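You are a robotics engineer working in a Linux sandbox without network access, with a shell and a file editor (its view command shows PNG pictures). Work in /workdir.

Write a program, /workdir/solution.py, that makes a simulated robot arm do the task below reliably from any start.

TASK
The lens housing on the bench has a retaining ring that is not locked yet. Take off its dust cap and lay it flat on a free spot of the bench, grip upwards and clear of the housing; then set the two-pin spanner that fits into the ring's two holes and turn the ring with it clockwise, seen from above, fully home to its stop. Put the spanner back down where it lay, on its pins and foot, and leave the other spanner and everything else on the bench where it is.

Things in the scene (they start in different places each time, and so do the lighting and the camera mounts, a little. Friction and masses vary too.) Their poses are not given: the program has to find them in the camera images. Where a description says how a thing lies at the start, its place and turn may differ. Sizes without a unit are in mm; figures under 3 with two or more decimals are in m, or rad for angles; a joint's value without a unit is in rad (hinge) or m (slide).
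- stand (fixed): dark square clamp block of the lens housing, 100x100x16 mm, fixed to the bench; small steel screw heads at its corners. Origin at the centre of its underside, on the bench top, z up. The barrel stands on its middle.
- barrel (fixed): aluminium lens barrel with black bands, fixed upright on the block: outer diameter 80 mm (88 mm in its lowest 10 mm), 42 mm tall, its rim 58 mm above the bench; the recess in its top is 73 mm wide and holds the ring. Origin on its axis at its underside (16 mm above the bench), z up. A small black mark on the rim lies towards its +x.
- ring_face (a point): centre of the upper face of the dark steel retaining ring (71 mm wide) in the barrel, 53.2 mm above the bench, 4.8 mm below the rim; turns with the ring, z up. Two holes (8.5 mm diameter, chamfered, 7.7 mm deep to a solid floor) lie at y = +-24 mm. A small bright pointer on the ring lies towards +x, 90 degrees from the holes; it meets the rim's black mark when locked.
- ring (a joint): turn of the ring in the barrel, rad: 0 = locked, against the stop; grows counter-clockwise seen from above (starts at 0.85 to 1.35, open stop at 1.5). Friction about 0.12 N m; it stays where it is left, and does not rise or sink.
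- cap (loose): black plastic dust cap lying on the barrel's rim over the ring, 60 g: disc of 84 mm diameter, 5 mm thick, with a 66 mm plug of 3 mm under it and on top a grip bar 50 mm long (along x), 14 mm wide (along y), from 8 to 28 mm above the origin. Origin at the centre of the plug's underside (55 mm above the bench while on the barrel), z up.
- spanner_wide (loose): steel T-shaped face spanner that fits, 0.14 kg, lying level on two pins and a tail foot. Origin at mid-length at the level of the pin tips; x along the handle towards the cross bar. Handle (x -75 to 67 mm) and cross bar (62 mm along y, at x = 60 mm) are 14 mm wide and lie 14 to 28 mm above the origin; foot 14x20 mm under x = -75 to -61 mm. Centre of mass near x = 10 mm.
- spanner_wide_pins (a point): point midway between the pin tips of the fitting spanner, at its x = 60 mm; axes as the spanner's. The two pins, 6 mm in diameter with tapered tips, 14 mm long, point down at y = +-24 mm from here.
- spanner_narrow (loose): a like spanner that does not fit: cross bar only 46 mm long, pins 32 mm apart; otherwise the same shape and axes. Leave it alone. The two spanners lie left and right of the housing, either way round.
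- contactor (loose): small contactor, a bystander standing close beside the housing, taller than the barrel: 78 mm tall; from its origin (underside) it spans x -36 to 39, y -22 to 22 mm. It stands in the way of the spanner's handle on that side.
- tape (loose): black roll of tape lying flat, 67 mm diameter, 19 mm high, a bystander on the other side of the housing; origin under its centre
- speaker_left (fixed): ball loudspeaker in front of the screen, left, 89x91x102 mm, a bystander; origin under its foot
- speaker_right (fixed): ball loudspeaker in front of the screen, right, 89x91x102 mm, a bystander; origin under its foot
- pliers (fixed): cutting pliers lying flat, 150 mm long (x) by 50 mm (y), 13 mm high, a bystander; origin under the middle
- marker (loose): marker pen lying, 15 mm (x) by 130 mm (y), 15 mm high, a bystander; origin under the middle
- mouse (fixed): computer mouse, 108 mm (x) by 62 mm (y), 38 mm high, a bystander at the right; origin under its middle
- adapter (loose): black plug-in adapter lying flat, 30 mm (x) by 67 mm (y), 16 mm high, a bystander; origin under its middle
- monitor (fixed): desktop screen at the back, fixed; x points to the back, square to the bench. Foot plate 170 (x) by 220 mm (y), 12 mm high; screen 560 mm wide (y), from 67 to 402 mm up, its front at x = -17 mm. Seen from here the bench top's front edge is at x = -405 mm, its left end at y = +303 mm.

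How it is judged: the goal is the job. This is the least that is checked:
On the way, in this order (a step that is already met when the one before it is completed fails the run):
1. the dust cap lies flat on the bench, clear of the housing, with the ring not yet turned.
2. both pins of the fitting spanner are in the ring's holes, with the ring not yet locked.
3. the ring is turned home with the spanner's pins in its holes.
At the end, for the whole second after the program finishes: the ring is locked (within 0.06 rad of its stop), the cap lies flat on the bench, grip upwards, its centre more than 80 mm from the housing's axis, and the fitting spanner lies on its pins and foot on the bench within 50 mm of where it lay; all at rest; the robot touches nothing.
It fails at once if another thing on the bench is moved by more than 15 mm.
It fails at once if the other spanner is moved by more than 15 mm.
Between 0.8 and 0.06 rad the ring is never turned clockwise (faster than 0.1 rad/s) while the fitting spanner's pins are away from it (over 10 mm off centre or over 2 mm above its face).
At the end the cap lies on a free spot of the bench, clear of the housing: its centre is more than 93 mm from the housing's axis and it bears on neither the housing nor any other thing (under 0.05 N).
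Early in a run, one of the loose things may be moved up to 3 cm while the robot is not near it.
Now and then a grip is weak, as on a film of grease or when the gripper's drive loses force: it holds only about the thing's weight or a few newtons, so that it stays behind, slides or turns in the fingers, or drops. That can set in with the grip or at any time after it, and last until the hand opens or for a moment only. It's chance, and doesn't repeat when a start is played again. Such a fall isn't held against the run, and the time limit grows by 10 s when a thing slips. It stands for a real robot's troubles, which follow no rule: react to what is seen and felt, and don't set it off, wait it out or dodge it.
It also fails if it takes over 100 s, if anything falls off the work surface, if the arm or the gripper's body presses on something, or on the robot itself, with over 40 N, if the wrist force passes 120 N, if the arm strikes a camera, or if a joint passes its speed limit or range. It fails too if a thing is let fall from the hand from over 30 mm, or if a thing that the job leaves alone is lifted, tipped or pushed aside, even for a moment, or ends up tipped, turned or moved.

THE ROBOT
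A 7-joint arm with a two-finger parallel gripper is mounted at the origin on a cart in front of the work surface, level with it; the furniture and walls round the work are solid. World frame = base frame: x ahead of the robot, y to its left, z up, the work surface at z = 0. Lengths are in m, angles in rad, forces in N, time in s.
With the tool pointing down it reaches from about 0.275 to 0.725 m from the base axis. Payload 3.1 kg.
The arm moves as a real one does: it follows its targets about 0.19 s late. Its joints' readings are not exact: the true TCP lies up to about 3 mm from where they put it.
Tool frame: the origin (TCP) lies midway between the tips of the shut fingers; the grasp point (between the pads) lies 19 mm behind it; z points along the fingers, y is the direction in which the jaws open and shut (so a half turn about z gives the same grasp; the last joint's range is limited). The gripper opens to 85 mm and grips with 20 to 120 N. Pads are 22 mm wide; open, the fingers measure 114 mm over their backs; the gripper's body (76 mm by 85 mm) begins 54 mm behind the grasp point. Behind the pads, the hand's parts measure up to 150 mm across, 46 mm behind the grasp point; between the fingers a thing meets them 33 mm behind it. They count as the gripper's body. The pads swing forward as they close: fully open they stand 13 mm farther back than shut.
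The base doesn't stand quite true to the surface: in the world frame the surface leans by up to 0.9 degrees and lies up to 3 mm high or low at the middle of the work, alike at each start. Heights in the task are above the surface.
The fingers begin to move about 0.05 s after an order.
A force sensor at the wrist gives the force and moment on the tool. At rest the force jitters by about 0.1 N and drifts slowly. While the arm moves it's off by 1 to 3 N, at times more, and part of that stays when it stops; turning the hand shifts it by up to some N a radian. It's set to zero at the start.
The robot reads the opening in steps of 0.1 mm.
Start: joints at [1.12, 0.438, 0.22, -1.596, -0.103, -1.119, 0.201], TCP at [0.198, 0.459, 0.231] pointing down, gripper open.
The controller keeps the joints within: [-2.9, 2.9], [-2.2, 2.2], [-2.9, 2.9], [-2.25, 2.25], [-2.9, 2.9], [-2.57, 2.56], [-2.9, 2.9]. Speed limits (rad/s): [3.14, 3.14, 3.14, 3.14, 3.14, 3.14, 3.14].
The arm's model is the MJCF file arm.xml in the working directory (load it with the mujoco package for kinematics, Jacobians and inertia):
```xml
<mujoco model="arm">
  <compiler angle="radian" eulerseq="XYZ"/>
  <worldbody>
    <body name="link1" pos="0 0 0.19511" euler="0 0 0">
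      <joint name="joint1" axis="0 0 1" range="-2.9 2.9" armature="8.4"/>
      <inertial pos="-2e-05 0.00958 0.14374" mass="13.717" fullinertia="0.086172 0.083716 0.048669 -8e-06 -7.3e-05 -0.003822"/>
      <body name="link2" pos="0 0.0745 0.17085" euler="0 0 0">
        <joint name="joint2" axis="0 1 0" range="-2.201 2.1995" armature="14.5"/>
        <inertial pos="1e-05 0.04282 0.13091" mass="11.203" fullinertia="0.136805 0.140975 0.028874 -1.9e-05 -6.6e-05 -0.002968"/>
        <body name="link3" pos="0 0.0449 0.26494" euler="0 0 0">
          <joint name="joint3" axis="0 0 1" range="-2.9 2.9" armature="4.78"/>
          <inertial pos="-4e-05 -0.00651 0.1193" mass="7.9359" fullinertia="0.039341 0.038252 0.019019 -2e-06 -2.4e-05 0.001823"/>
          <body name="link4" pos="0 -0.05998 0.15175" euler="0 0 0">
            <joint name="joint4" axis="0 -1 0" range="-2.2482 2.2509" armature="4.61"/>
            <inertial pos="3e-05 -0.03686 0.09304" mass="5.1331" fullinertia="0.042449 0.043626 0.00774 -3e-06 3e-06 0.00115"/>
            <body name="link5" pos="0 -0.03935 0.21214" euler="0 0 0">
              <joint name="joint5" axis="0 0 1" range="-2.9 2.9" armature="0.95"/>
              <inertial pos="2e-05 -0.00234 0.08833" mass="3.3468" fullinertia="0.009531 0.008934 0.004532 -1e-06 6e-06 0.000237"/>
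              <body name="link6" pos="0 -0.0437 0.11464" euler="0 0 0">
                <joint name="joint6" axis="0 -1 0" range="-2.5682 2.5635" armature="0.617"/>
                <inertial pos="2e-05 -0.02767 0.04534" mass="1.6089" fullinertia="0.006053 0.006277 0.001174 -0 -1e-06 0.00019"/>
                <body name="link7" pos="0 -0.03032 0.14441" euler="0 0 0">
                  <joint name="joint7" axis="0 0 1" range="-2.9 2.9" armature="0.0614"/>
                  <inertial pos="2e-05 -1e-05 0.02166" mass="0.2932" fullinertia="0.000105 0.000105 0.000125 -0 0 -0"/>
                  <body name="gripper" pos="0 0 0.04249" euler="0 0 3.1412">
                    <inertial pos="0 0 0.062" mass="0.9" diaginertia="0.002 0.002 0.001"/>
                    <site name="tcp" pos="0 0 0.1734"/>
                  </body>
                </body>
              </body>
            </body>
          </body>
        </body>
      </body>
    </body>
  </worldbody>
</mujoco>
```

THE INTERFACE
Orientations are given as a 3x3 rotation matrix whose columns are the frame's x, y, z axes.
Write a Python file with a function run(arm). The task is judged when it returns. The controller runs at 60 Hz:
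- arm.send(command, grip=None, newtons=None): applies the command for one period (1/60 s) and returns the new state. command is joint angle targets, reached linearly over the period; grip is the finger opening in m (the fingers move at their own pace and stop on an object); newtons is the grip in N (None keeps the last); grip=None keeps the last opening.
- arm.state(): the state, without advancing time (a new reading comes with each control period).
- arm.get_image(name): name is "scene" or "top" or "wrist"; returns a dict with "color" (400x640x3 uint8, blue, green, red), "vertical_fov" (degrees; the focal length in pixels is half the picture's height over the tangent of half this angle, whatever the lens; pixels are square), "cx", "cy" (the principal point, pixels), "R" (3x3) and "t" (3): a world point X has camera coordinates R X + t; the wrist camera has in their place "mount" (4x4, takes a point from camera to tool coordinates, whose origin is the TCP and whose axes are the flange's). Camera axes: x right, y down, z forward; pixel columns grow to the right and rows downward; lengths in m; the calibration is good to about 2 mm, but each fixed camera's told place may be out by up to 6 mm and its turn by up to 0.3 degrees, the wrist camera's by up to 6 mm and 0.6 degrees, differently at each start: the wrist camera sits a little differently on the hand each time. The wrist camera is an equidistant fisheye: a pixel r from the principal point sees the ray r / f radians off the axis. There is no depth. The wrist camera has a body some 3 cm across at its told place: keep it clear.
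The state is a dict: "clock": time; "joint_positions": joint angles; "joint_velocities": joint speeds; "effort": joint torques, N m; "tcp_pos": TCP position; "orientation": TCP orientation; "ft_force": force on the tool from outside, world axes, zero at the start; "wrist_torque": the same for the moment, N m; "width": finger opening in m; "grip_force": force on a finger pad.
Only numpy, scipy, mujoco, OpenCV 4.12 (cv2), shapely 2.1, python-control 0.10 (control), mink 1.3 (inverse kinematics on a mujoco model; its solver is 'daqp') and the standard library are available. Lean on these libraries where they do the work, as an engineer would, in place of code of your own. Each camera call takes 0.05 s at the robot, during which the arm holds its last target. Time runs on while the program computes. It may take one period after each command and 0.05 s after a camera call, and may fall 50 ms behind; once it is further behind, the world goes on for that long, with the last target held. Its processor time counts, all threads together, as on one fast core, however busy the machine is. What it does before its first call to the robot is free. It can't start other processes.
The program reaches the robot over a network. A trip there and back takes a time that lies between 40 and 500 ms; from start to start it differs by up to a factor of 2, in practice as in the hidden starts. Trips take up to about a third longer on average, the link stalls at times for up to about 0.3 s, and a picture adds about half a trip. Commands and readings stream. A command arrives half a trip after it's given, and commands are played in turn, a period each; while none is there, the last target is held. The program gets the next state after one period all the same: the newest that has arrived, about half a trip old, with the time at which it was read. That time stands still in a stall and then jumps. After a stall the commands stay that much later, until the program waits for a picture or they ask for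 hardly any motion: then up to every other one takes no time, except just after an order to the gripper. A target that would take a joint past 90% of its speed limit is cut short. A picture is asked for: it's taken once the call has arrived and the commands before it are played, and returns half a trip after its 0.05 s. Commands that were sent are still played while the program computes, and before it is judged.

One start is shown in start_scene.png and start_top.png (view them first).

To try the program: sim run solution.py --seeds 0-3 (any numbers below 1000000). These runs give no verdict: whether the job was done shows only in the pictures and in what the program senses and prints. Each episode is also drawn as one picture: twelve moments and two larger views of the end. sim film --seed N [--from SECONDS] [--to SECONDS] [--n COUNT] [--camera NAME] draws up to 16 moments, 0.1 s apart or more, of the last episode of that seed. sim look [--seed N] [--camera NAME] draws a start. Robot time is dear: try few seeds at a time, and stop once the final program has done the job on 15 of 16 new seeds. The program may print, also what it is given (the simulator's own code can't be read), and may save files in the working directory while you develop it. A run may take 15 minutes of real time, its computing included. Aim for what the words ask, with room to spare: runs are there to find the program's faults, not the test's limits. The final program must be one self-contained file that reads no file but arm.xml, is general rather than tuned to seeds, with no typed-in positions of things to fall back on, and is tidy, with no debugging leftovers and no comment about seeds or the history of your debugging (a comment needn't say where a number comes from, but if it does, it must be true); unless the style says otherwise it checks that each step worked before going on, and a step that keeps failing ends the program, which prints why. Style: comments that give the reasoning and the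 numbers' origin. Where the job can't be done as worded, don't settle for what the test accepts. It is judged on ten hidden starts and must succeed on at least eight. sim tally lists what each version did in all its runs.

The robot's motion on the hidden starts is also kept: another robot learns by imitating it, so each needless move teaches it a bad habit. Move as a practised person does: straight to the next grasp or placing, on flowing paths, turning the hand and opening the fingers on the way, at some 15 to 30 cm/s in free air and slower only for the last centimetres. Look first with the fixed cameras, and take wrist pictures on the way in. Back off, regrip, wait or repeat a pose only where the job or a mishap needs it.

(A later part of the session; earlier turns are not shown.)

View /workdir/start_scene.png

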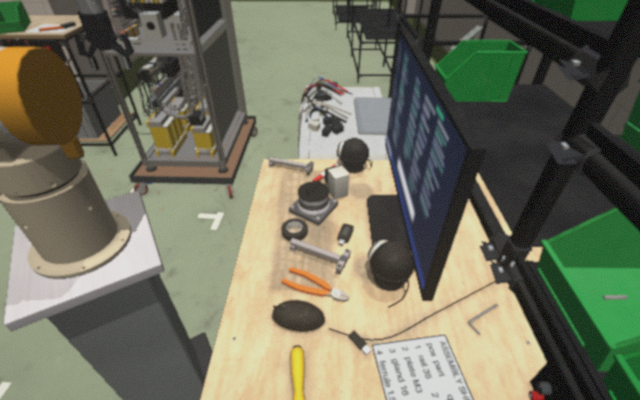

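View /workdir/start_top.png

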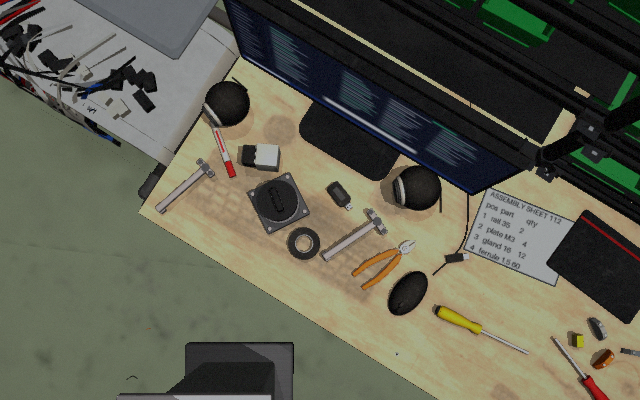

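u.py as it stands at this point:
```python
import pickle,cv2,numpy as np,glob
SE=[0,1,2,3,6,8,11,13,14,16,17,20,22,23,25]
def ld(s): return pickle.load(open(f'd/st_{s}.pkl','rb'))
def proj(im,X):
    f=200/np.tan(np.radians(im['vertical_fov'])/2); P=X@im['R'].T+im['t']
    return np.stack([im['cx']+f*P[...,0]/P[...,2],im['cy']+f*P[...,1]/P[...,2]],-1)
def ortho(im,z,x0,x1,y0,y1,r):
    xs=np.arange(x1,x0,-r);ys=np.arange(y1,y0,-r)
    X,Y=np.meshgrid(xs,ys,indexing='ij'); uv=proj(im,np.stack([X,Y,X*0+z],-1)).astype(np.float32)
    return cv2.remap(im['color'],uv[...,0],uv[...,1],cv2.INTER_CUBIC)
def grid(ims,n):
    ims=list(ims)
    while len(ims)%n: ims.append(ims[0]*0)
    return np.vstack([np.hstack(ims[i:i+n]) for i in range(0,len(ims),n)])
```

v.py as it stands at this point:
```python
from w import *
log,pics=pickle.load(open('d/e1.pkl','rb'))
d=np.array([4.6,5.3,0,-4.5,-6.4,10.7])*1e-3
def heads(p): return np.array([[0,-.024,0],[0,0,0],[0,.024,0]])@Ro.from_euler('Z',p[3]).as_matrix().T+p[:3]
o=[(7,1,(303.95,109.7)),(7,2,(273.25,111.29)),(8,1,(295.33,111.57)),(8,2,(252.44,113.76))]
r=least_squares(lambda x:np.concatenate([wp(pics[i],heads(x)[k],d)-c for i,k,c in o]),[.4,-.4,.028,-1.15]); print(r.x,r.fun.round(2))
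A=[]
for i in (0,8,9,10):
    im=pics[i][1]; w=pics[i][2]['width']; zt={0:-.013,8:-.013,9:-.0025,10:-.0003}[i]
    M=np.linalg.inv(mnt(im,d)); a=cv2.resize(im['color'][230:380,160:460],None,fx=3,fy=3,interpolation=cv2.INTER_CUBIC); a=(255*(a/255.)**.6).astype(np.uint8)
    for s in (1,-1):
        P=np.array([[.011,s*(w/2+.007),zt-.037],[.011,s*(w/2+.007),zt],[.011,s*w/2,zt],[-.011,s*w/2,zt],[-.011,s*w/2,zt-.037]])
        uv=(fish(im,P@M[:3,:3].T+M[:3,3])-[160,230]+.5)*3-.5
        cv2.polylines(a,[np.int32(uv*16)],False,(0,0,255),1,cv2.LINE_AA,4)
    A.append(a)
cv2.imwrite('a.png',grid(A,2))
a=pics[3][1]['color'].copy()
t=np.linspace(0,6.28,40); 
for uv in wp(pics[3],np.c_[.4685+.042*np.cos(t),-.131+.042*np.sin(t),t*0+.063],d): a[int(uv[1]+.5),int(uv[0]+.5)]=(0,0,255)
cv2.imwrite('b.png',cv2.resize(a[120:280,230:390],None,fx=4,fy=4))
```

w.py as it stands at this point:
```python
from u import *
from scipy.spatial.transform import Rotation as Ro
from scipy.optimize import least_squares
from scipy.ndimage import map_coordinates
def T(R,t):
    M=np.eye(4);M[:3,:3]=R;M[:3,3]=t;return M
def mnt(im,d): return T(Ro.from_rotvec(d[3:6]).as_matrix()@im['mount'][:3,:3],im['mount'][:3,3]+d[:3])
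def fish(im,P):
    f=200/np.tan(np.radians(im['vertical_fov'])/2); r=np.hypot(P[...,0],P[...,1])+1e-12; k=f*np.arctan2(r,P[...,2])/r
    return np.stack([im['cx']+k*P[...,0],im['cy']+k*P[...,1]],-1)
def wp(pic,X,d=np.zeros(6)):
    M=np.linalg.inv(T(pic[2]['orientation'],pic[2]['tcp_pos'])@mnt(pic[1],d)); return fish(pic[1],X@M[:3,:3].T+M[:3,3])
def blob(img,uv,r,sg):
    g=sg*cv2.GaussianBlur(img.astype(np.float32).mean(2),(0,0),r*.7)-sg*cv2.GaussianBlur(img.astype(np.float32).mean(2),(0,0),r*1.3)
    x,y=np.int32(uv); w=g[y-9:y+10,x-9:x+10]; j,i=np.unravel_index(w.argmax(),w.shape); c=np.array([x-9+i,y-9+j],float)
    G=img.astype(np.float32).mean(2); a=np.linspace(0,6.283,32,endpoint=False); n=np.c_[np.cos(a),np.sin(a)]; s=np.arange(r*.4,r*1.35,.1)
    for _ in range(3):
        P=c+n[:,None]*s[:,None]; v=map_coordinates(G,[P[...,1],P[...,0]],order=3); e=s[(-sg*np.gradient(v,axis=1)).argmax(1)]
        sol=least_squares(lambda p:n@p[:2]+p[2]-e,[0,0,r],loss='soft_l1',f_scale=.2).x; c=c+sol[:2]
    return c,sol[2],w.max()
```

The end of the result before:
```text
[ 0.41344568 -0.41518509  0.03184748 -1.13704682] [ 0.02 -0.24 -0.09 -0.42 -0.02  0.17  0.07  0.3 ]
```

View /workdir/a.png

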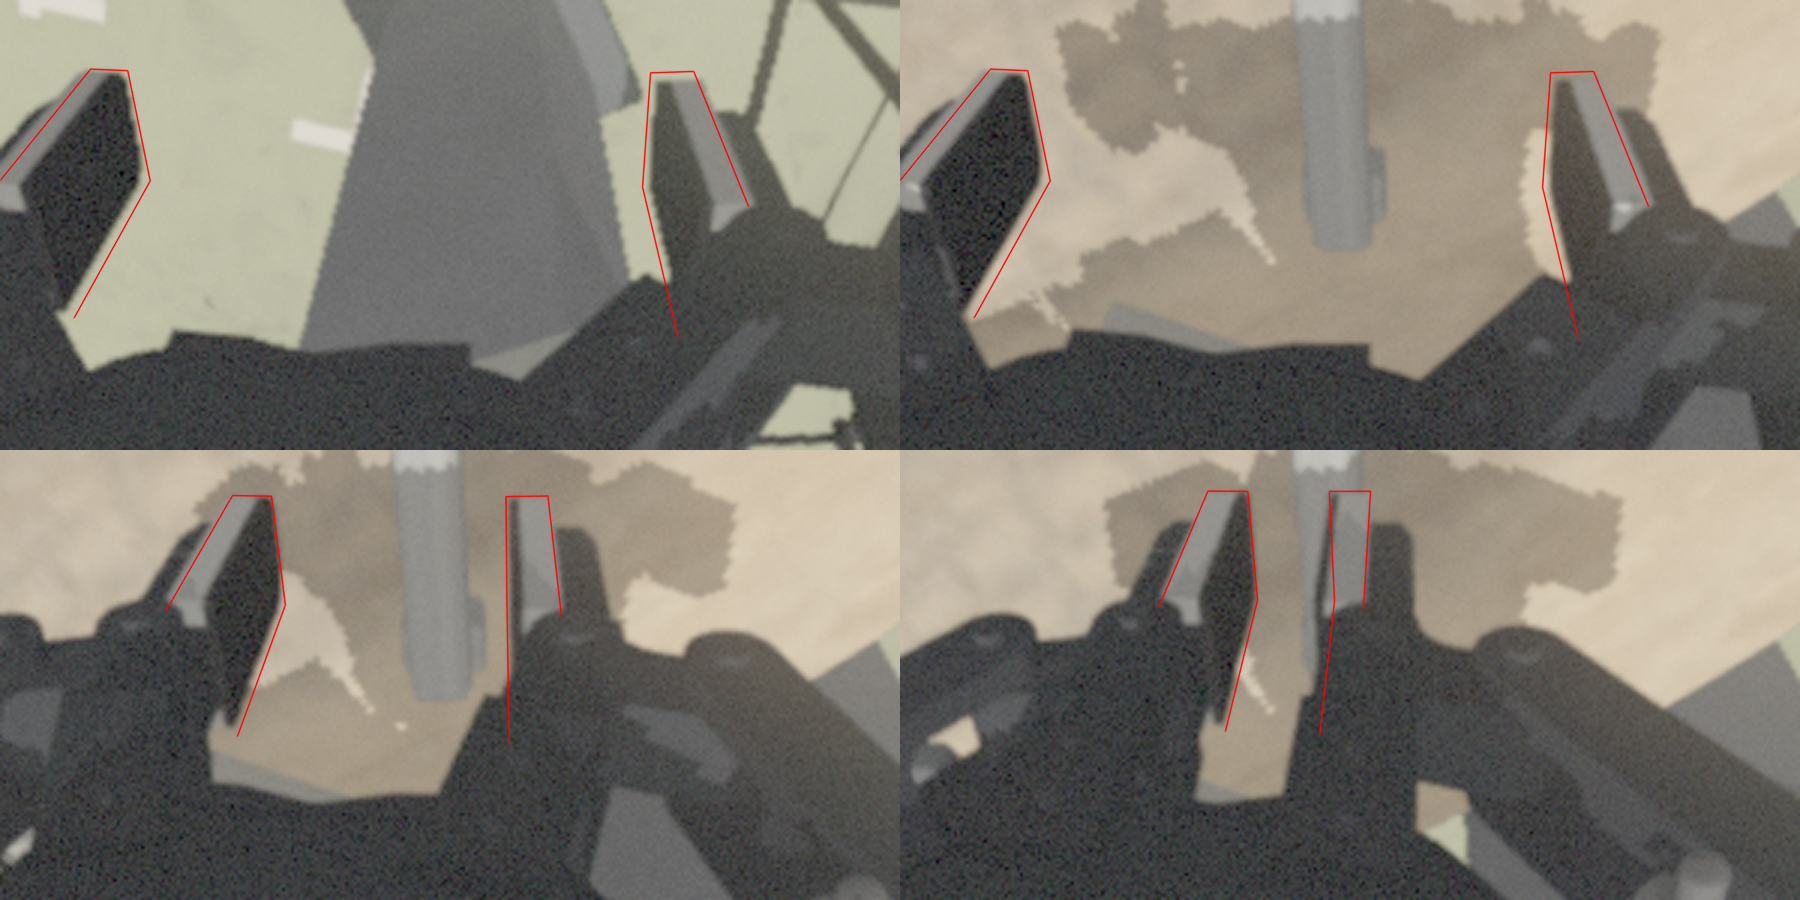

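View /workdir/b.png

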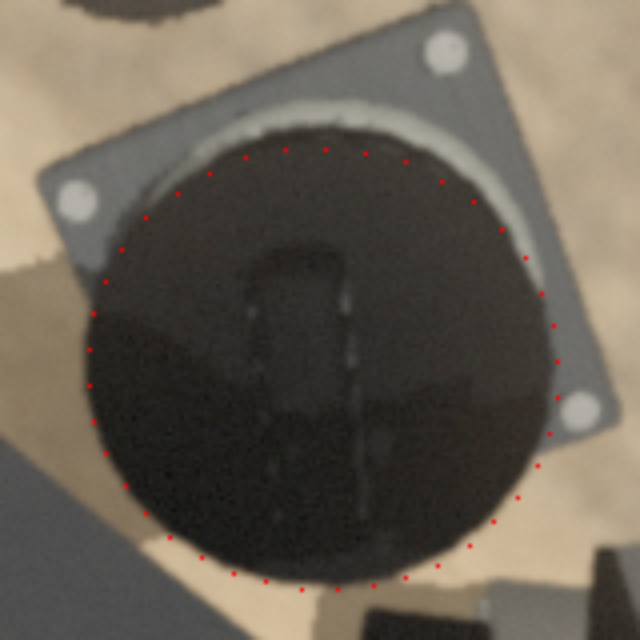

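```bash
cd /workdir; cat > e2_.py <<'E'
def run(arm):
    b=Bot(arm); b.pic(tag='start'); H=np.array([.4685,-.131])
    def at(yaw,z,back,C=H,j3=0): return [*(C-back*np.array([np.cos(yaw),np.sin(yaw)])),z,yaw,j3]
    def touch(F,zmin):
        f0=b.st['ft_force'][2]; x=b.x.copy()
        while b.st['ft_force'][2]-f0<F and x[2]>zmin: x[2]-=.004/60; b.step(x)
        b.hold(.7)
    b.go(at(.2,.12,0),3,grip=.045); b.go(at(.2,.070,0),.9); b.hold(.2); b.hold(.9,grip=0,newtons=40); b.pic(tag='capgrip')
    b.go(at(.2,.11,0),.7); b.hold(.4); b.pic(tag='caplift'); C=np.array([.465,-.26])
    b.go(at(.2,.11,0,C),1); b.go(at(.2,.024,0,C),1); b.hold(.4); touch(4,.005); b.pic(tag='capdown'); b.hold(.6,grip=.045)
    b.go(at(.2,.12,0,C),.8); b.hold(.3); b.pic(tag='capleft')
    b.go(at(-.5,.11,.05),1.2); b.hold(.3); b.pic(tag='ring')
    S=np.array([.4134,-.4152]); b.go(at(-1.137,.10,.054,S),1.6); b.hold(.3); b.pic(tag='sp'); b.go(at(-1.137,.014,.054,S),1); b.hold(.3); b.pic(tag='sp'); b.hold(.9,grip=0,newtons=60); b.pic(tag='spgrip')
    b.go(at(-1.137,.12,.054,S),1); b.hold(.4); b.pic(tag='splift')
    b.go(at(-1.5,.12,.11,j3=-.3),1.6); b.hold(.3); b.pic(tag='over')
    b.go(at(-1.5,.085,.085,j3=-.3),.7); b.hold(.3); b.pic(tag='over')
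    b.go(at(-1.5,.085,.054,j3=-.3),.7); b.hold(.3); b.pic(tag='over')
    pickle.dump((b.log,b.pics),open('d/e2.pkl','wb'))
E
cat core.py e2_.py > e2.py; sim run e2.py --seeds 1; cat > v.py <<'E'
from u import *
log,pics=pickle.load(open('d/e2.pkl','rb'))
cv2.imwrite('a.png',grid([p[1]['color'] for p in pics[1:]],3))
for p in pics: print(p[0],p[4],p[2]['clock'],np.round((p[2]['tcp_pos']-p[3][:3])*1e3,2),np.round(p[2]['ft_force'],2),np.round(p[2]['wrist_torque'],3),p[2]['width'],p[2]['grip_force'])
for x,s in log[240:800:6]: print(round(s['clock'],2),round(x[2]*1e3,2),round(s['tcp_pos'][2]*1e3,2),s['ft_force'].round(2),s['width'],round(s['grip_force'],1))
E
python v.py
```

View /workdir/a.png

```text
seed 1: ran (32.02 s)
  peaks (forces smoothed over 0.04 s; joint_speed as a share of its limit): {'wrist_N': 18.3, 'joint_speed': 0.45}
seed 1 drawn, picture: /workdir/pics/film_17_1.png
1 run
start 0.0 0.225 [ 0.15 -0.03  0.06] [ 0.21 -0.14 -0.19] [-0.013 -0.013 -0.001] 0.085428 0.0
capgrip 5.2083 5.5 [-0.44 -0.04 -0.3 ] [-1.47 -0.16  0.43] [-0.045 -0.031  0.006] 0.013986 1.4052072912454605
caplift 6.6083 6.9833 [-0.25 -0.1  -0.19] [-1.42 -0.1  -0.12] [-0.014 -0.007 -0.003] 0.0 0.0
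capdown 14.85 15.175 [-0.12 -0.23  0.  ] [-1.7  -0.14  0.03] [-0.016 -0.001  0.006] 0.0 0.0
capleft 16.8833 17.2083 [-0.83  0.42 -1.28] [-1.81  0.19 -0.33] [-0.009 -0.006 -0.003] 0.044982 0.0
ring 18.7083 18.9917 [ 0.38 -0.93  0.74] [-2.66  0.39  0.  ] [-0.013  0.01  -0.023] 0.044982 0.0
sp 20.9167 21.25 [0.6  0.79 0.01] [-2.83  1.74 -0.32] [-0.003  0.003 -0.043] 0.044982 0.0
sp 22.5583 22.8667 [ 0.22 -0.31  0.6 ] [-2.75  1.94  0.32] [-0.003  0.009 -0.039] 0.044982 0.0
spgrip 23.75 24.0917 [ 0.16 -0.28  0.25] [-2.48  2.94  6.71] [ 0.206 -0.068 -0.046] 0.012474 61.2658166885376
splift 25.4833 25.8167 [-0.45  0.02 -0.38] [-2.97  2.04 -1.67] [-0.013  0.003 -0.045] 0.012474 60.310460329055786
over 27.7167 28.025 [-0.07 -1.2   0.45] [-2.67  2.64 -1.5 ] [-0.004  0.008 -0.054] 0.012474 60.31960487365723
over 29.025 29.3417 [0.37 0.46 0.42] [-2.92  2.59 -1.41] [-0.01   0.007 -0.049] 0.012474 60.317806005477905
over 30.3417 30.6333 [-0.98  3.33 -0.28] [-5.38 19.71  6.82] [ 3.29   0.622 -0.07 ] 0.012474 61.40469431877136
4.22 70.0 78.93 [-1.34 -0.68 -0.77] 0.044982 0.0
4.33 70.0 73.76 [-1.6  -0.23 -0.24] 0.044982 0.0
4.42 70.0 71.49 [-1.75 -0.64  0.11] 0.044982 0.0
4.53 70.0 70.87 [-1.55 -0.43 -0.1 ] 0.044982 0.0
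4.63 70.0 70.59 [-1.41 -0.25 -0.09] 0.033012 0.0
4.72 70.0 70.41 [-1.69 -0.36  0.03] 0.019278 0.0
4.82 70.0 70.45 [-1.08  0.4   2.55] 0.012726 43.1
4.94 70.0 70.43 [-1.1   0.26  3.26] 0.012726 43.2
5.03 70.0 70.39 [-1.45 -0.53  1.22] 0.013608 17.6
5.09 70.0 70.24 [-1.55 -0.36  0.74] 0.013986 2.5
5.53 70.01 69.71 [-1.43 -0.12  0.47] 0.013986 1.4
5.62 71.42 69.71 [-1.5  -0.09  0.42] 0.013986 1.4
5.73 77.04 69.7 [-1.51 -0.12  0.4 ] 0.013986 1.4
5.84 86.45 69.71 [-1.42 -0.2   0.41] 0.013986 1.4
5.93 96.97 69.7 [-1.5  -0.17  0.37] 0.013986 1.4
6.03 105.34 70.68 [-1.76 -0.8  -0.33] 0.013986 1.5
6.12 109.44 75.82 [-1.75  0.45 -0.61] 0.013986 1.5
6.24 110.0 88.17 [-1.9   0.64  0.71] 0.008316 0.0
6.34 110.0 98.24 [-2.4  -0.34 -0.5 ] 0.0 0.0
6.44 110.0 105.12 [-1.17  0.07  0.39] 0.0 0.0
6.53 110.0 108.02 [-1.39 -0.15  0.21] 0.0 0.0
7.0 110.0 109.83 [-1.38 -0.08 -0.05] 0.0 0.0
7.11 110.0 109.92 [-1.41 -0.    0.02] 0.0 0.0
7.2 110.0 109.96 [-1.52 -0.21 -0.08] 0.0 0.0
7.3 110.0 109.99 [-1.55 -0.31 -0.21] 0.0 0.0
7.39 110.0 110.14 [-1.74 -0.32 -0.19] 0.0 0.0
7.48 110.0 110.79 [-1.57  0.44  0.21] 0.0 0.0
7.58 110.0 112.55 [-2.31  0.56  0.  ] 0.0 0.0
7.67 110.0 113.07 [-1.21 -1.18  0.07] 0.0 0.0
7.8 110.0 112.34 [-2.8  -0.4   1.77] 0.0 0.0
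7.9 110.0 112.22 [-2.18 -0.23  0.62] 0.0 0.0
7.99 110.0 112.09 [-2.45 -0.14  1.53] 0.0 0.0
8.09 108.86 111.89 [-1.98 -0.46  0.  ] 0.0 0.0
8.19 103.85 111.22 [-1.75 -0.01 -0.59] 0.0 0.0
8.28 94.02 110.59 [-2.29 -0.39  0.33] 0.0 0.0
8.38 80.19 110.0 [-1.67 -0.44  0.66] 0.0 0.0
8.5 64.31 107.0 [-2.25  0.11  0.3 ] 0.0 0.0
8.6 48.86 100.99 [-1.75  0.69  0.19] 0.0 0.0
8.7 36.19 89.56 [-1.36 -0.49 -0.36] 0.0 0.0
8.81 27.95 73.21 [-0.99 -0.91  0.  ] 0.0 0.0
8.9 24.44 59.25 [-2.5  -1.14 -1.46] 0.0 0.0
8.97 24.0 48.53 [-2.16 -0.97 -0.56] 0.0 0.0
9.08 24.0 36.06 [-1.41 -0.88 -0.53] 0.0 0.0
9.19 24.0 28.64 [-1.34 -0.25  0.21] 0.0 0.0
9.3 24.0 25.81 [-1.5   0.27 -0.11] 0.0 0.0
9.41 23.93 25.05 [-1.78  0.02 -0.1 ] 0.0 0.0
9.51 23.53 24.7 [-1.68 -0.27  0.09] 0.0 0.0
9.59 23.13 24.44 [-1.66 -0.04  0.28] 0.0 0.0
9.68 22.73 24.23 [-1.45 -0.15  0.19] 0.0 0.0
9.79 22.33 23.79 [-1.79 -0.39  0.56] 0.0 0.0
9.89 21.93 23.35 [-1.77 -0.25  0.21] 0.0 0.0
10.0 21.53 22.91 [-1.7  -0.22 -0.04] 0.0 0.0
10.08 21.13 22.57 [-1.39 -0.32  0.21] 0.0 0.0
10.2 20.73 22.17 [-1.44 -0.29  0.42] 0.0 0.0
10.3 20.33 21.81 [-1.26 -0.52  0.13] 0.0 0.0
10.38 19.93 21.49 [-1.43 -0.4   0.23] 0.0 0.0
10.49 19.53 21.06 [-1.33 -0.29  0.25] 0.0 0.0
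10.59 19.13 20.65 [-1.35 -0.14  0.15] 0.0 0.0
10.71 18.73 20.18 [-1.49 -0.32  0.25] 0.0 0.0
10.76 18.33 19.98 [-1.62 -0.19 -0.08] 0.0 0.0
10.89 17.93 19.46 [-1.35 -0.13  0.15] 0.0 0.0
10.98 17.53 19.09 [-1.38 -0.26  0.29] 0.0 0.0
11.09 17.13 18.65 [-1.57 -0.31  0.18] 0.0 0.0
11.18 16.73 18.31 [-1.49 -0.11  0.24] 0.0 0.0
11.31 16.33 17.87 [-1.65 -0.18  0.07] 0.0 0.0
11.38 15.93 17.61 [-1.27 -0.19  0.19] 0.0 0.0
11.5 15.53 17.11 [-1.47 -0.43  0.1 ] 0.0 0.0
11.61 15.13 16.68 [-1.7  -0.33  0.01] 0.0 0.0
11.68 14.73 16.41 [-1.58 -0.58 -0.05] 0.0 0.0
11.78 14.33 15.97 [-1.45 -0.31 -0.19] 0.0 0.0
11.91 13.93 15.48 [-1.64 -0.33  0.21] 0.0 0.0
12.0 13.53 15.1 [-1.32 -0.7  -0.06] 0.0 0.0
12.1 13.13 14.71 [-1.31 -0.3  -0.12] 0.0 0.0
12.2 12.73 14.3 [-1.54 -0.23  0.25] 0.0 0.0
12.3 12.33 13.9 [-1.5  -0.29  0.4 ] 0.0 0.0
12.4 11.93 13.51 [-1.51 -0.56  0.44] 0.0 0.0
12.49 11.53 13.14 [-1.86 -0.29  0.6 ] 0.0 0.0
12.61 11.13 12.68 [-1.72 -0.06  0.56] 0.0 0.0
12.7 10.73 12.31 [-1.84 -0.11  0.8 ] 0.0 0.0
12.76 10.33 12.07 [-1.98 -0.13  0.72] 0.0 0.0
12.9 9.93 11.5 [-1.27  0.    0.3 ] 0.0 0.0
12.99 9.53 11.14 [-1.41 -0.44  0.37] 0.0 0.0
13.1 9.13 10.7 [-1.68 -0.06  0.31] 0.0 0.0
13.19 8.73 10.34 [-1.8  -0.25  0.34] 0.0 0.0
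13.29 8.33 9.94 [-1.5   0.01  0.34] 0.0 0.0
13.4 7.93 9.5 [-1.56 -0.37  0.32] 0.0 0.0
13.51 7.53 9.07 [-1.58 -0.1   0.49] 0.0 0.0
13.61 7.13 8.68 [-1.45 -0.37  0.2 ] 0.0 0.0
13.7 6.73 8.3 [-1.59 -0.26 -0.1 ] 0.0 0.0
13.8 6.33 7.91 [-1.39 -0.33 -0.1 ] 0.0 0.0
13.89 5.93 7.54 [-1.52 -0.28 -0.15] 0.0 0.0
14.01 5.53 7.07 [-1.48 -0.24  0.02] 0.0 0.0
14.09 5.13 6.74 [-1.57 -0.06  0.19] 0.0 0.0
14.2 4.93 6.3 [-1.37 -0.16  0.46] 0.0 0.0
```

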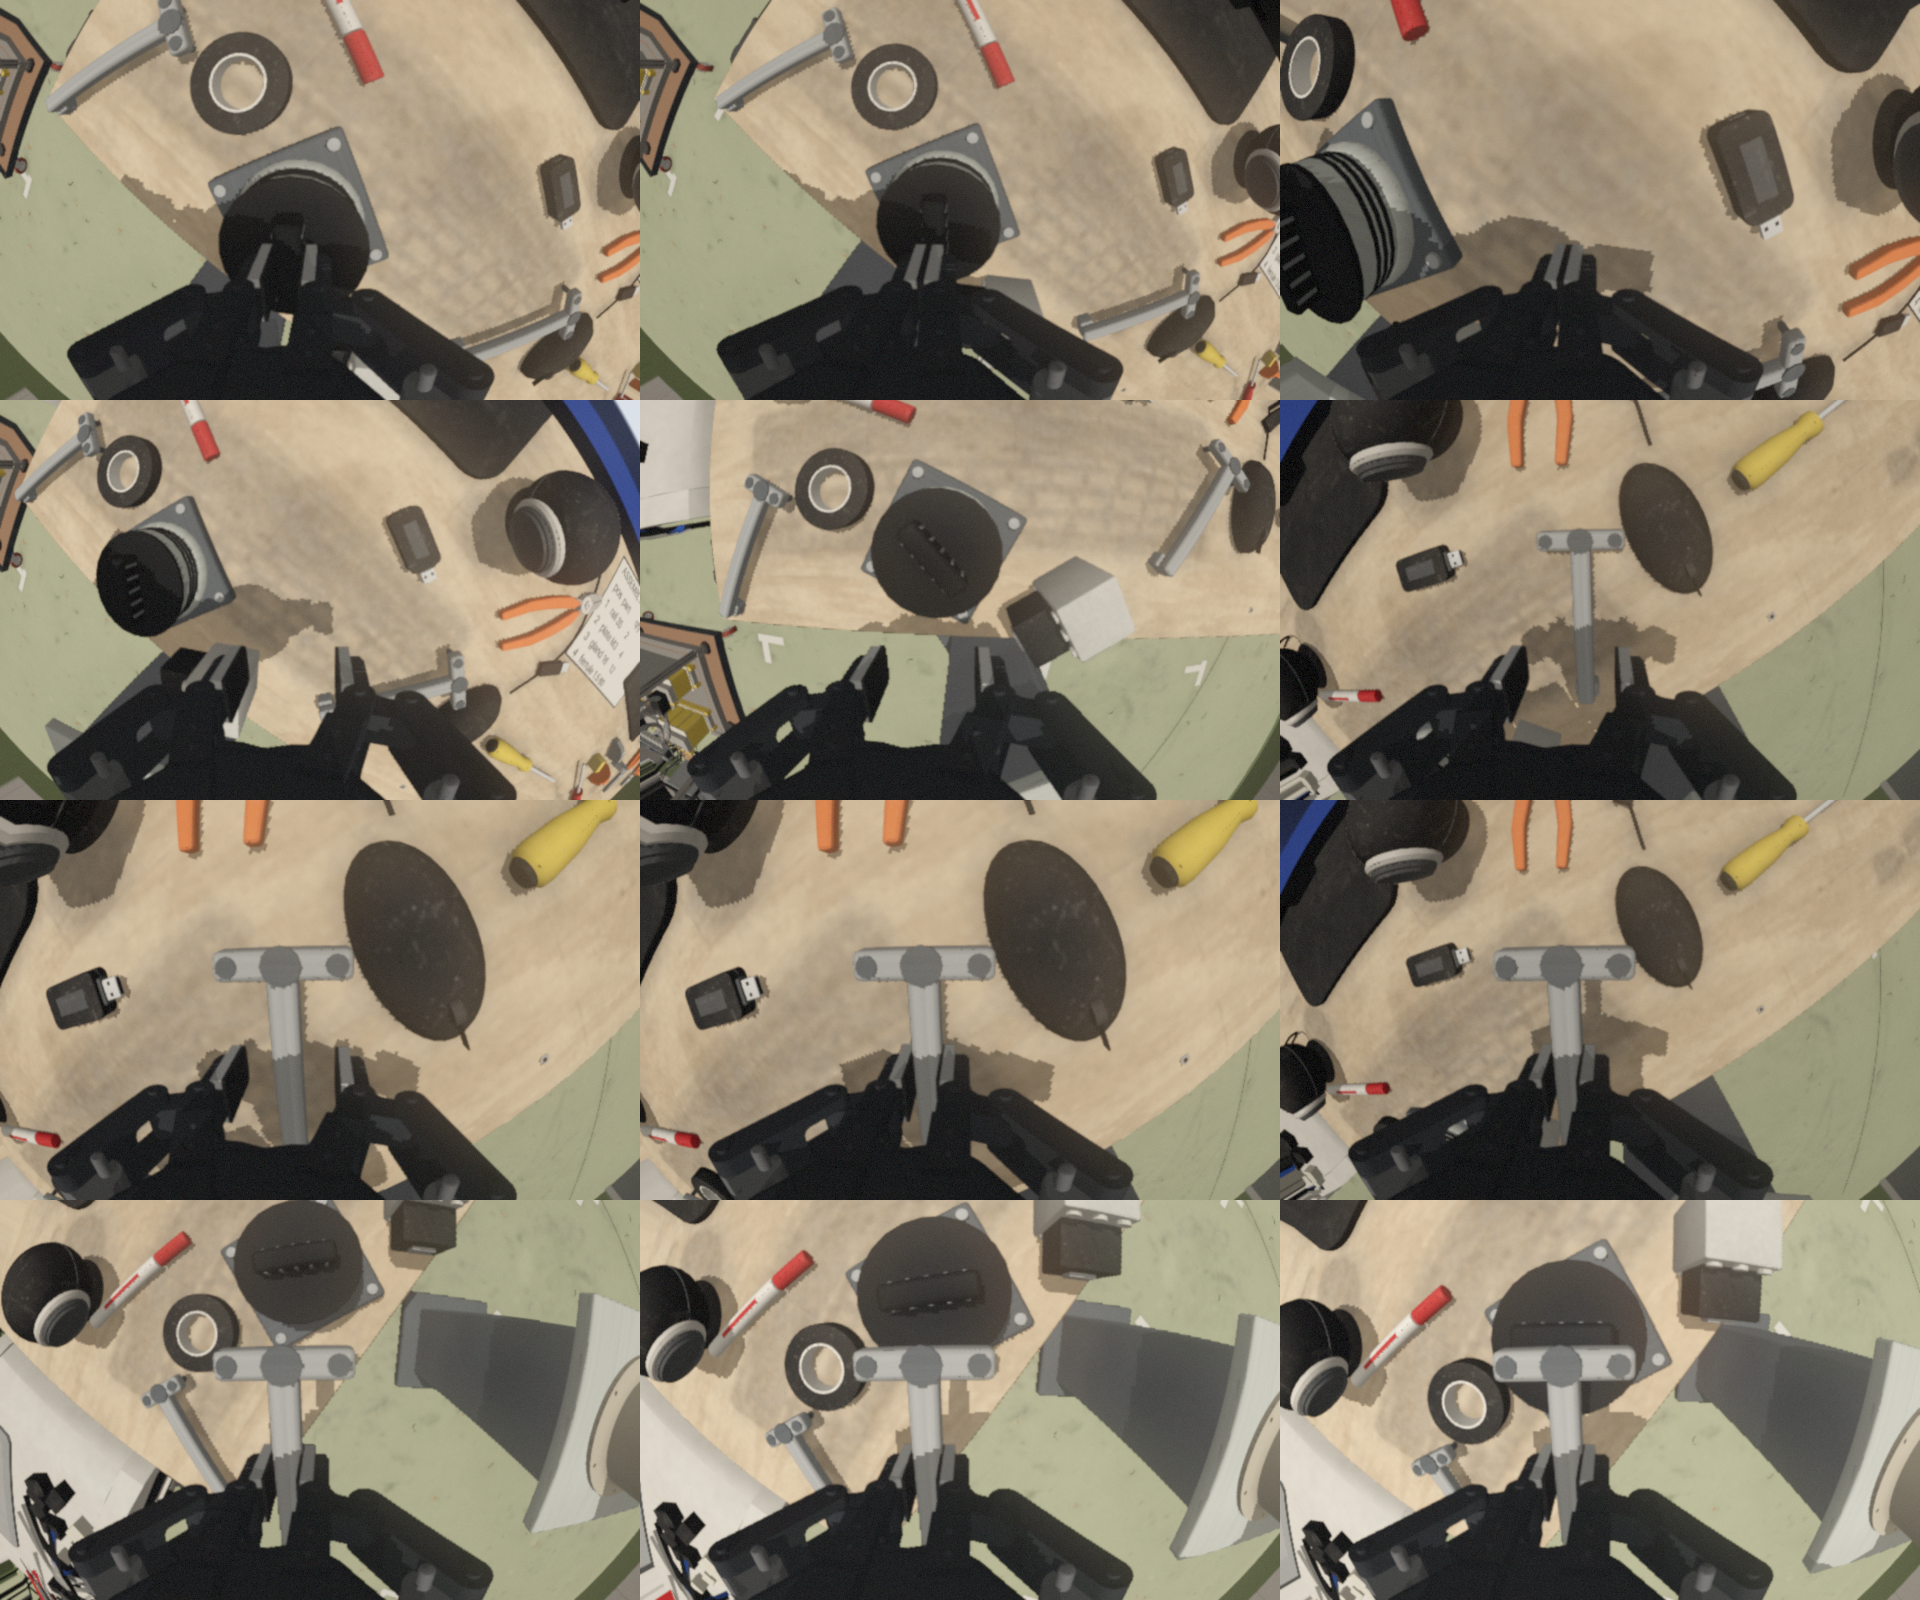

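```bash
cd /workdir; cp d/e2.pkl d/e2a.pkl; sed -i 's/b.go(at(.2,.024,0,C),1); b.hold(.4)/b.go(at(.2,.021,0,C),1); b.hold(.2)/' e2_.py; cat core.py e2_.py > e2.py; sim run e2.py --seeds 1; sed -i 's/log\[240:800:6\]/log[480:660:6]/' v.py; python v.py
```

View /workdir/a.png

```text
seed 1: ran (28.67 s, 0.07 s of it while the program computed)
  peaks (forces smoothed over 0.04 s; joint_speed as a share of its limit): {'wrist_N': 25.65, 'joint_speed': 0.45}
seed 1 drawn, picture: /workdir/pics/film_18_1.png
1 run
start 0.0 0.225 [ 0.15 -0.03  0.06] [ 0.21 -0.14 -0.19] [-0.013 -0.013 -0.001] 0.085428 0.0
capgrip 5.2083 5.5 [ 0.44 -0.17  0.29] [-1.23  0.87  7.72] [ 0.197 -0.079  0.009] 0.012726 43.674763441085815
caplift 6.6083 6.9833 [-0.26 -0.09 -0.21] [-1.42 -0.09 -0.65] [-0.014 -0.008 -0.003] 0.012726 42.7228707075119
capdown 11.4167 11.6833 [0.07 0.01 1.64] [-5.    6.   24.66] [ 1.253  0.758 -0.011] 0.012726 45.9170401096344
capleft 13.425 13.775 [-0.79 -0.07 -0.94] [-1.37 -0.23 -0.29] [-0.011 -0.003 -0.007] 0.044982 0.0
ring 15.275 15.5333 [ 0.33 -1.39  0.75] [-2.7   0.59 -0.03] [ 0.     0.007 -0.031] 0.044982 0.0
sp 17.4833 17.8083 [0.64 0.82 0.02] [-3.01  2.2  -0.02] [-0.004  0.018 -0.047] 0.044982 0.0
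sp 19.1 19.4417 [ 0.12 -0.32  0.5 ] [-2.7   1.75  0.  ] [-0.003 -0.001 -0.04 ] 0.044982 0.0
spgrip 20.3333 20.65 [ 0.1  -0.19  0.25] [-2.63  2.24  4.14] [ 0.1   -0.048 -0.04 ] 0.012474 61.094595193862915
splift 22.05 22.3333 [-0.49  0.17 -0.55] [-2.93  1.79 -1.4 ] [-0.012 -0.001 -0.046] 0.012474 60.30831813812256
over 24.25 24.55 [-0.04 -0.88  0.26] [-2.68  2.47 -1.64] [-0.002  0.008 -0.06 ] 0.012474 60.31906843185425
over 25.55 25.8333 [0.36 0.46 0.42] [-2.54  2.71 -1.23] [ 0.    -0.001 -0.057] 0.012474 60.32014846801758
over 26.8 27.2167 [-0.01  0.23  0.03] [-2.7   2.51 -1.7 ] [-0.004 -0.005 -0.061] 0.012474 60.3204882144928
8.9 21.45 57.59 [-2.44 -1.1  -2.04] 0.012726 42.7
8.97 21.0 46.52 [-2.21 -0.98 -1.13] 0.012726 42.7
9.08 21.0 33.55 [-1.41 -0.88 -1.25] 0.012726 42.7
9.19 20.93 25.86 [-1.34 -0.25 -0.36] 0.012726 42.7
9.3 20.53 22.93 [-1.5   0.27 -0.71] 0.012726 42.7
9.41 20.13 22.15 [-1.78  0.02 -0.67] 0.012726 42.7
9.51 19.73 21.72 [-1.68 -0.27 -0.44] 0.012726 42.7
9.59 19.33 21.23 [-1.68  0.02 -0.21] 0.012726 42.7
9.68 18.93 20.73 [-1.38 -0.17 -0.41] 0.012726 42.7
9.79 18.53 20.09 [-1.8  -0.41  0.01] 0.012726 42.7
9.89 18.13 19.63 [-1.77 -0.33 -0.41] 0.012726 42.7
10.0 17.73 19.16 [-1.7  -0.22 -0.65] 0.012726 42.7
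10.08 17.33 18.82 [-1.41 -0.35 -0.43] 0.012726 42.7
10.2 16.93 18.41 [-1.44 -0.29 -0.15] 0.012726 42.7
10.3 16.53 18.04 [-1.27 -0.53 -0.47] 0.012726 42.7
10.38 16.13 17.72 [-1.43 -0.4  -0.33] 0.012726 42.7
10.49 15.73 17.29 [-1.34 -0.3  -0.39] 0.012726 42.7
10.59 15.33 16.9 [-1.34 -0.2  -0.52] 0.012726 42.7
10.71 14.93 16.6 [-1.95  0.63  2.99] 0.012726 43.2
10.76 14.87 16.57 [-2.56  1.77  6.52] 0.012726 43.6
10.89 14.87 16.55 [-3.46  3.68 14.55] 0.012726 44.6
10.98 14.87 16.52 [-4.15  4.78 19.52] 0.012726 45.3
11.09 14.87 16.51 [-4.67  5.59 23.06] 0.012726 45.7
11.18 14.87 16.5 [-4.83  5.9  24.03] 0.012726 45.8
11.31 14.87 16.5 [-4.96  6.05 24.5 ] 0.012726 45.9
11.38 14.87 16.5 [-4.87  6.06 24.6 ] 0.012726 45.9
11.81 14.87 16.51 [-5.06  6.09 24.66] 0.012726 45.9
11.91 14.87 16.51 [-5.01  6.1  24.74] 0.012726 45.9
12.01 14.87 15.13 [-0.3  -0.94 -0.77] 0.021168 0.0
12.11 14.87 14.88 [-1.17 -0.43  0.14] 0.036036 0.0
```

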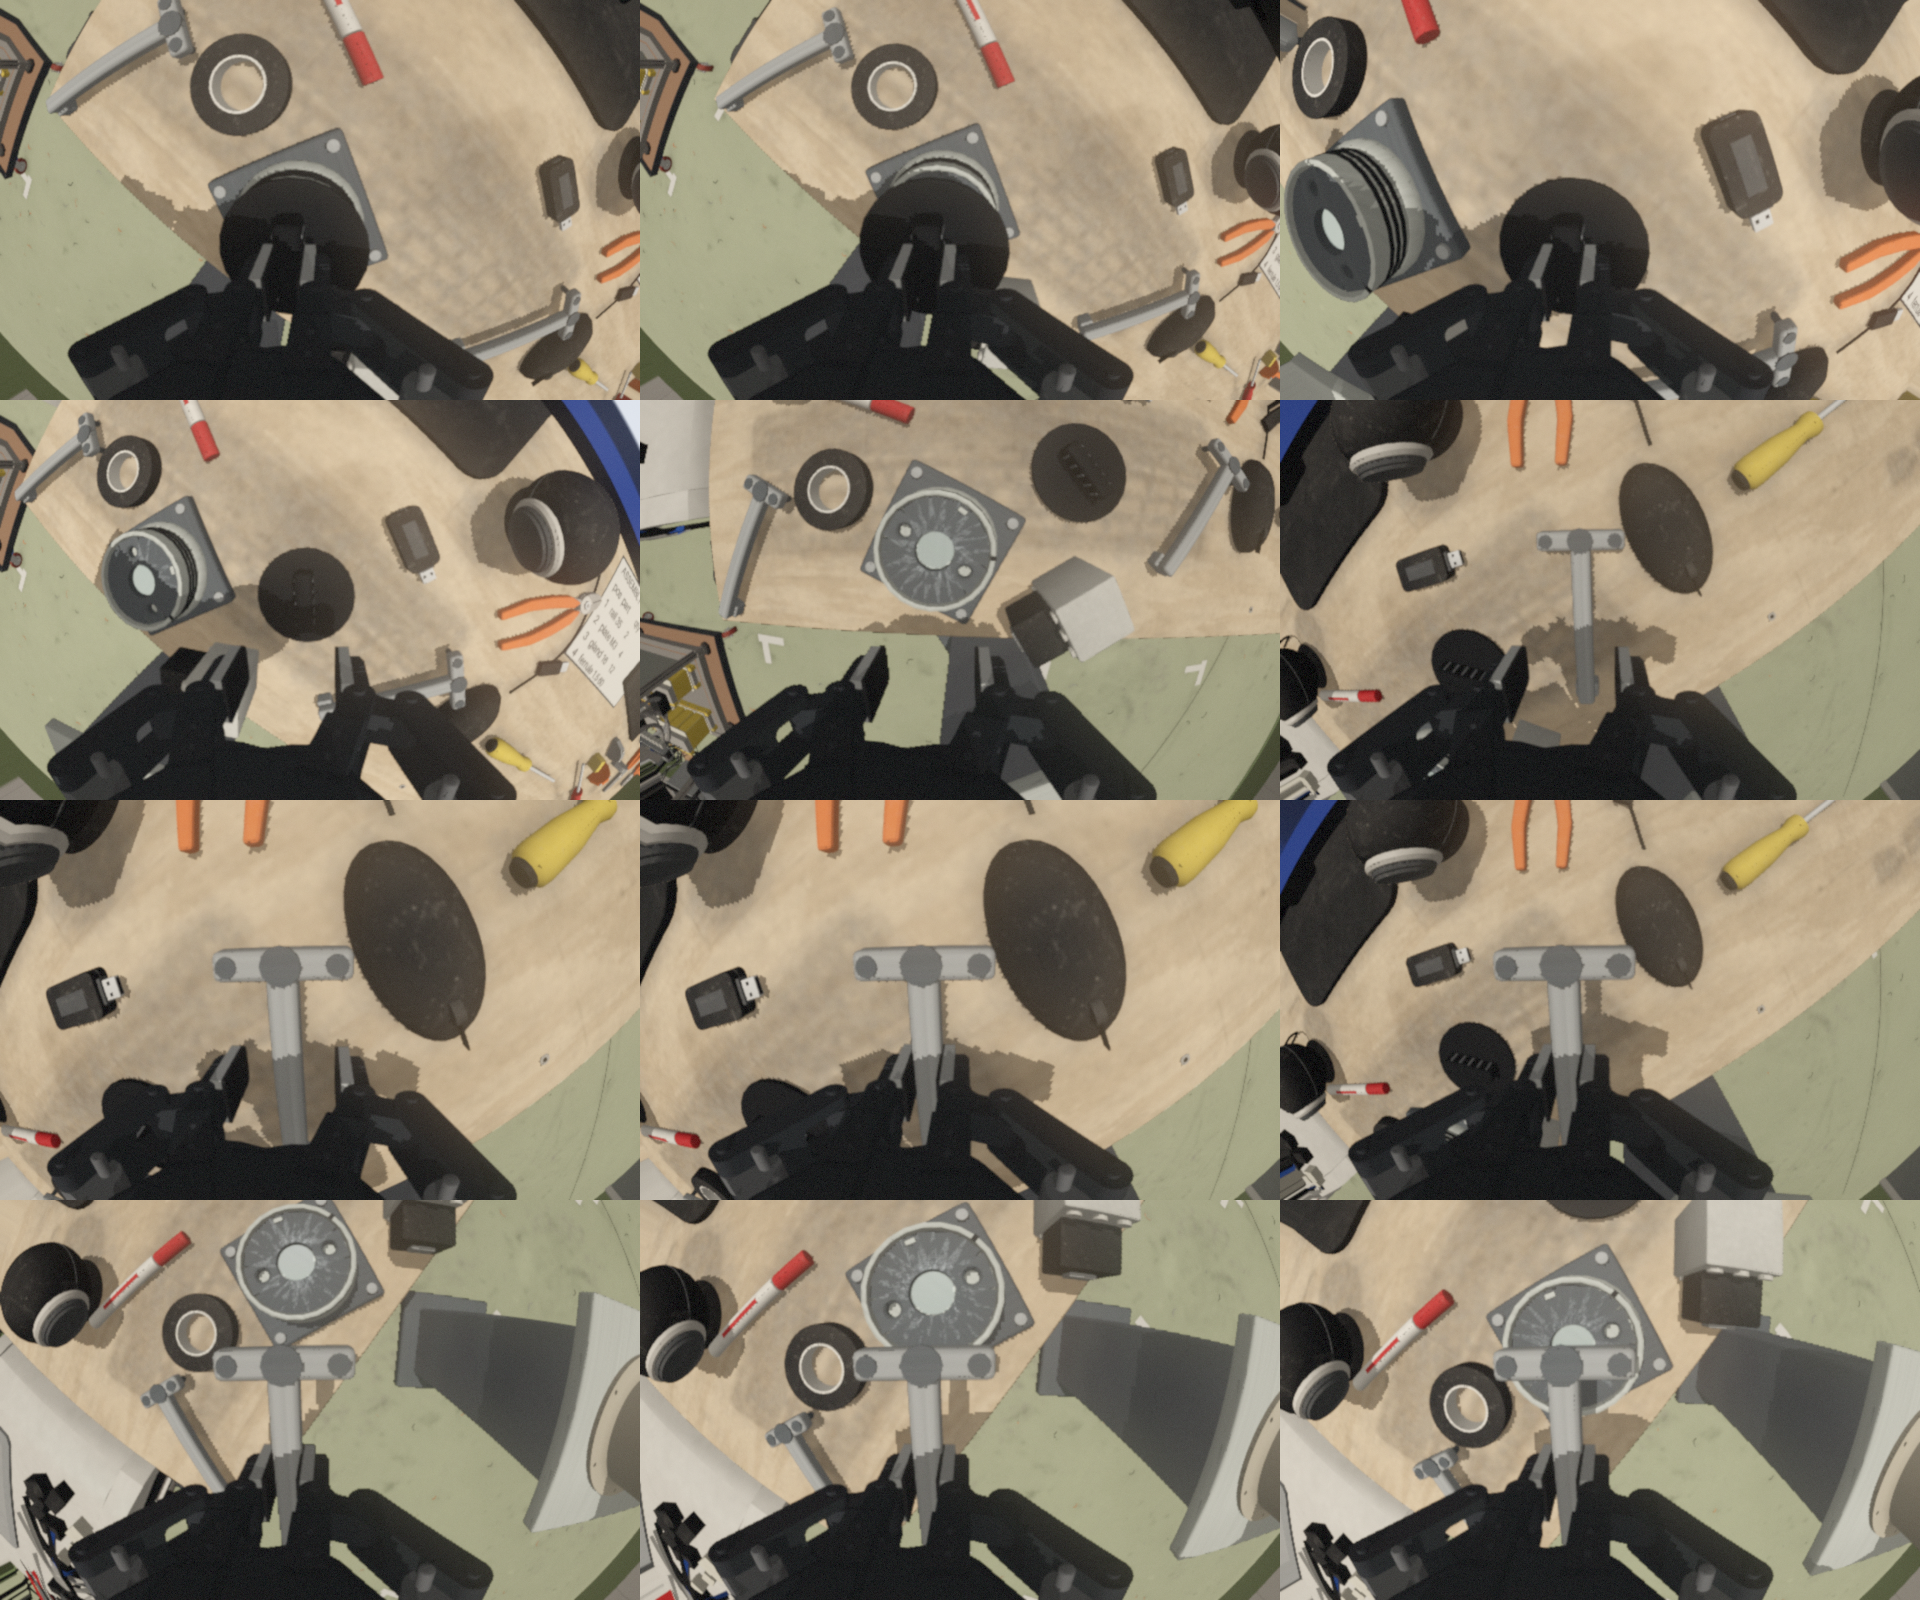

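```bash
cd /workdir; cat > v.py <<'E'
from w import *
log,pics=pickle.load(open('d/e2.pkl','rb'))
d=np.array([4.6,5.3,0,-4.5,-6.4,10.7])*1e-3
A=[]
for i,z,c,h in ((5,.0535,(.4685,-.131),.05),(10,.0535,(.4685,-.131),.05),(11,.0535,(.4685,-.131),.05),(4,.0535,(.4685,-.131),.05),(12,.0535,(.4685,-.131),.05),(7,.031,(.4134,-.4152),.05)):
    s=np.linspace(h,-h,601); X,Y=np.meshgrid(c[0]+s,c[1]+s,indexing='ij'); uv=wp(pics[i],np.stack([X,Y,X*0+z],-1),d).astype(np.float32)
    o=cv2.remap(pics[i][1]['color'],uv[...,0],uv[...,1],cv2.INTER_CUBIC); o[::60,::6]=(0,0,255); o[::6,::60]=(0,0,255); A.append(o)
cv2.imwrite('a.png',grid(A,3))
E
python v.py
```

View /workdir/a.png

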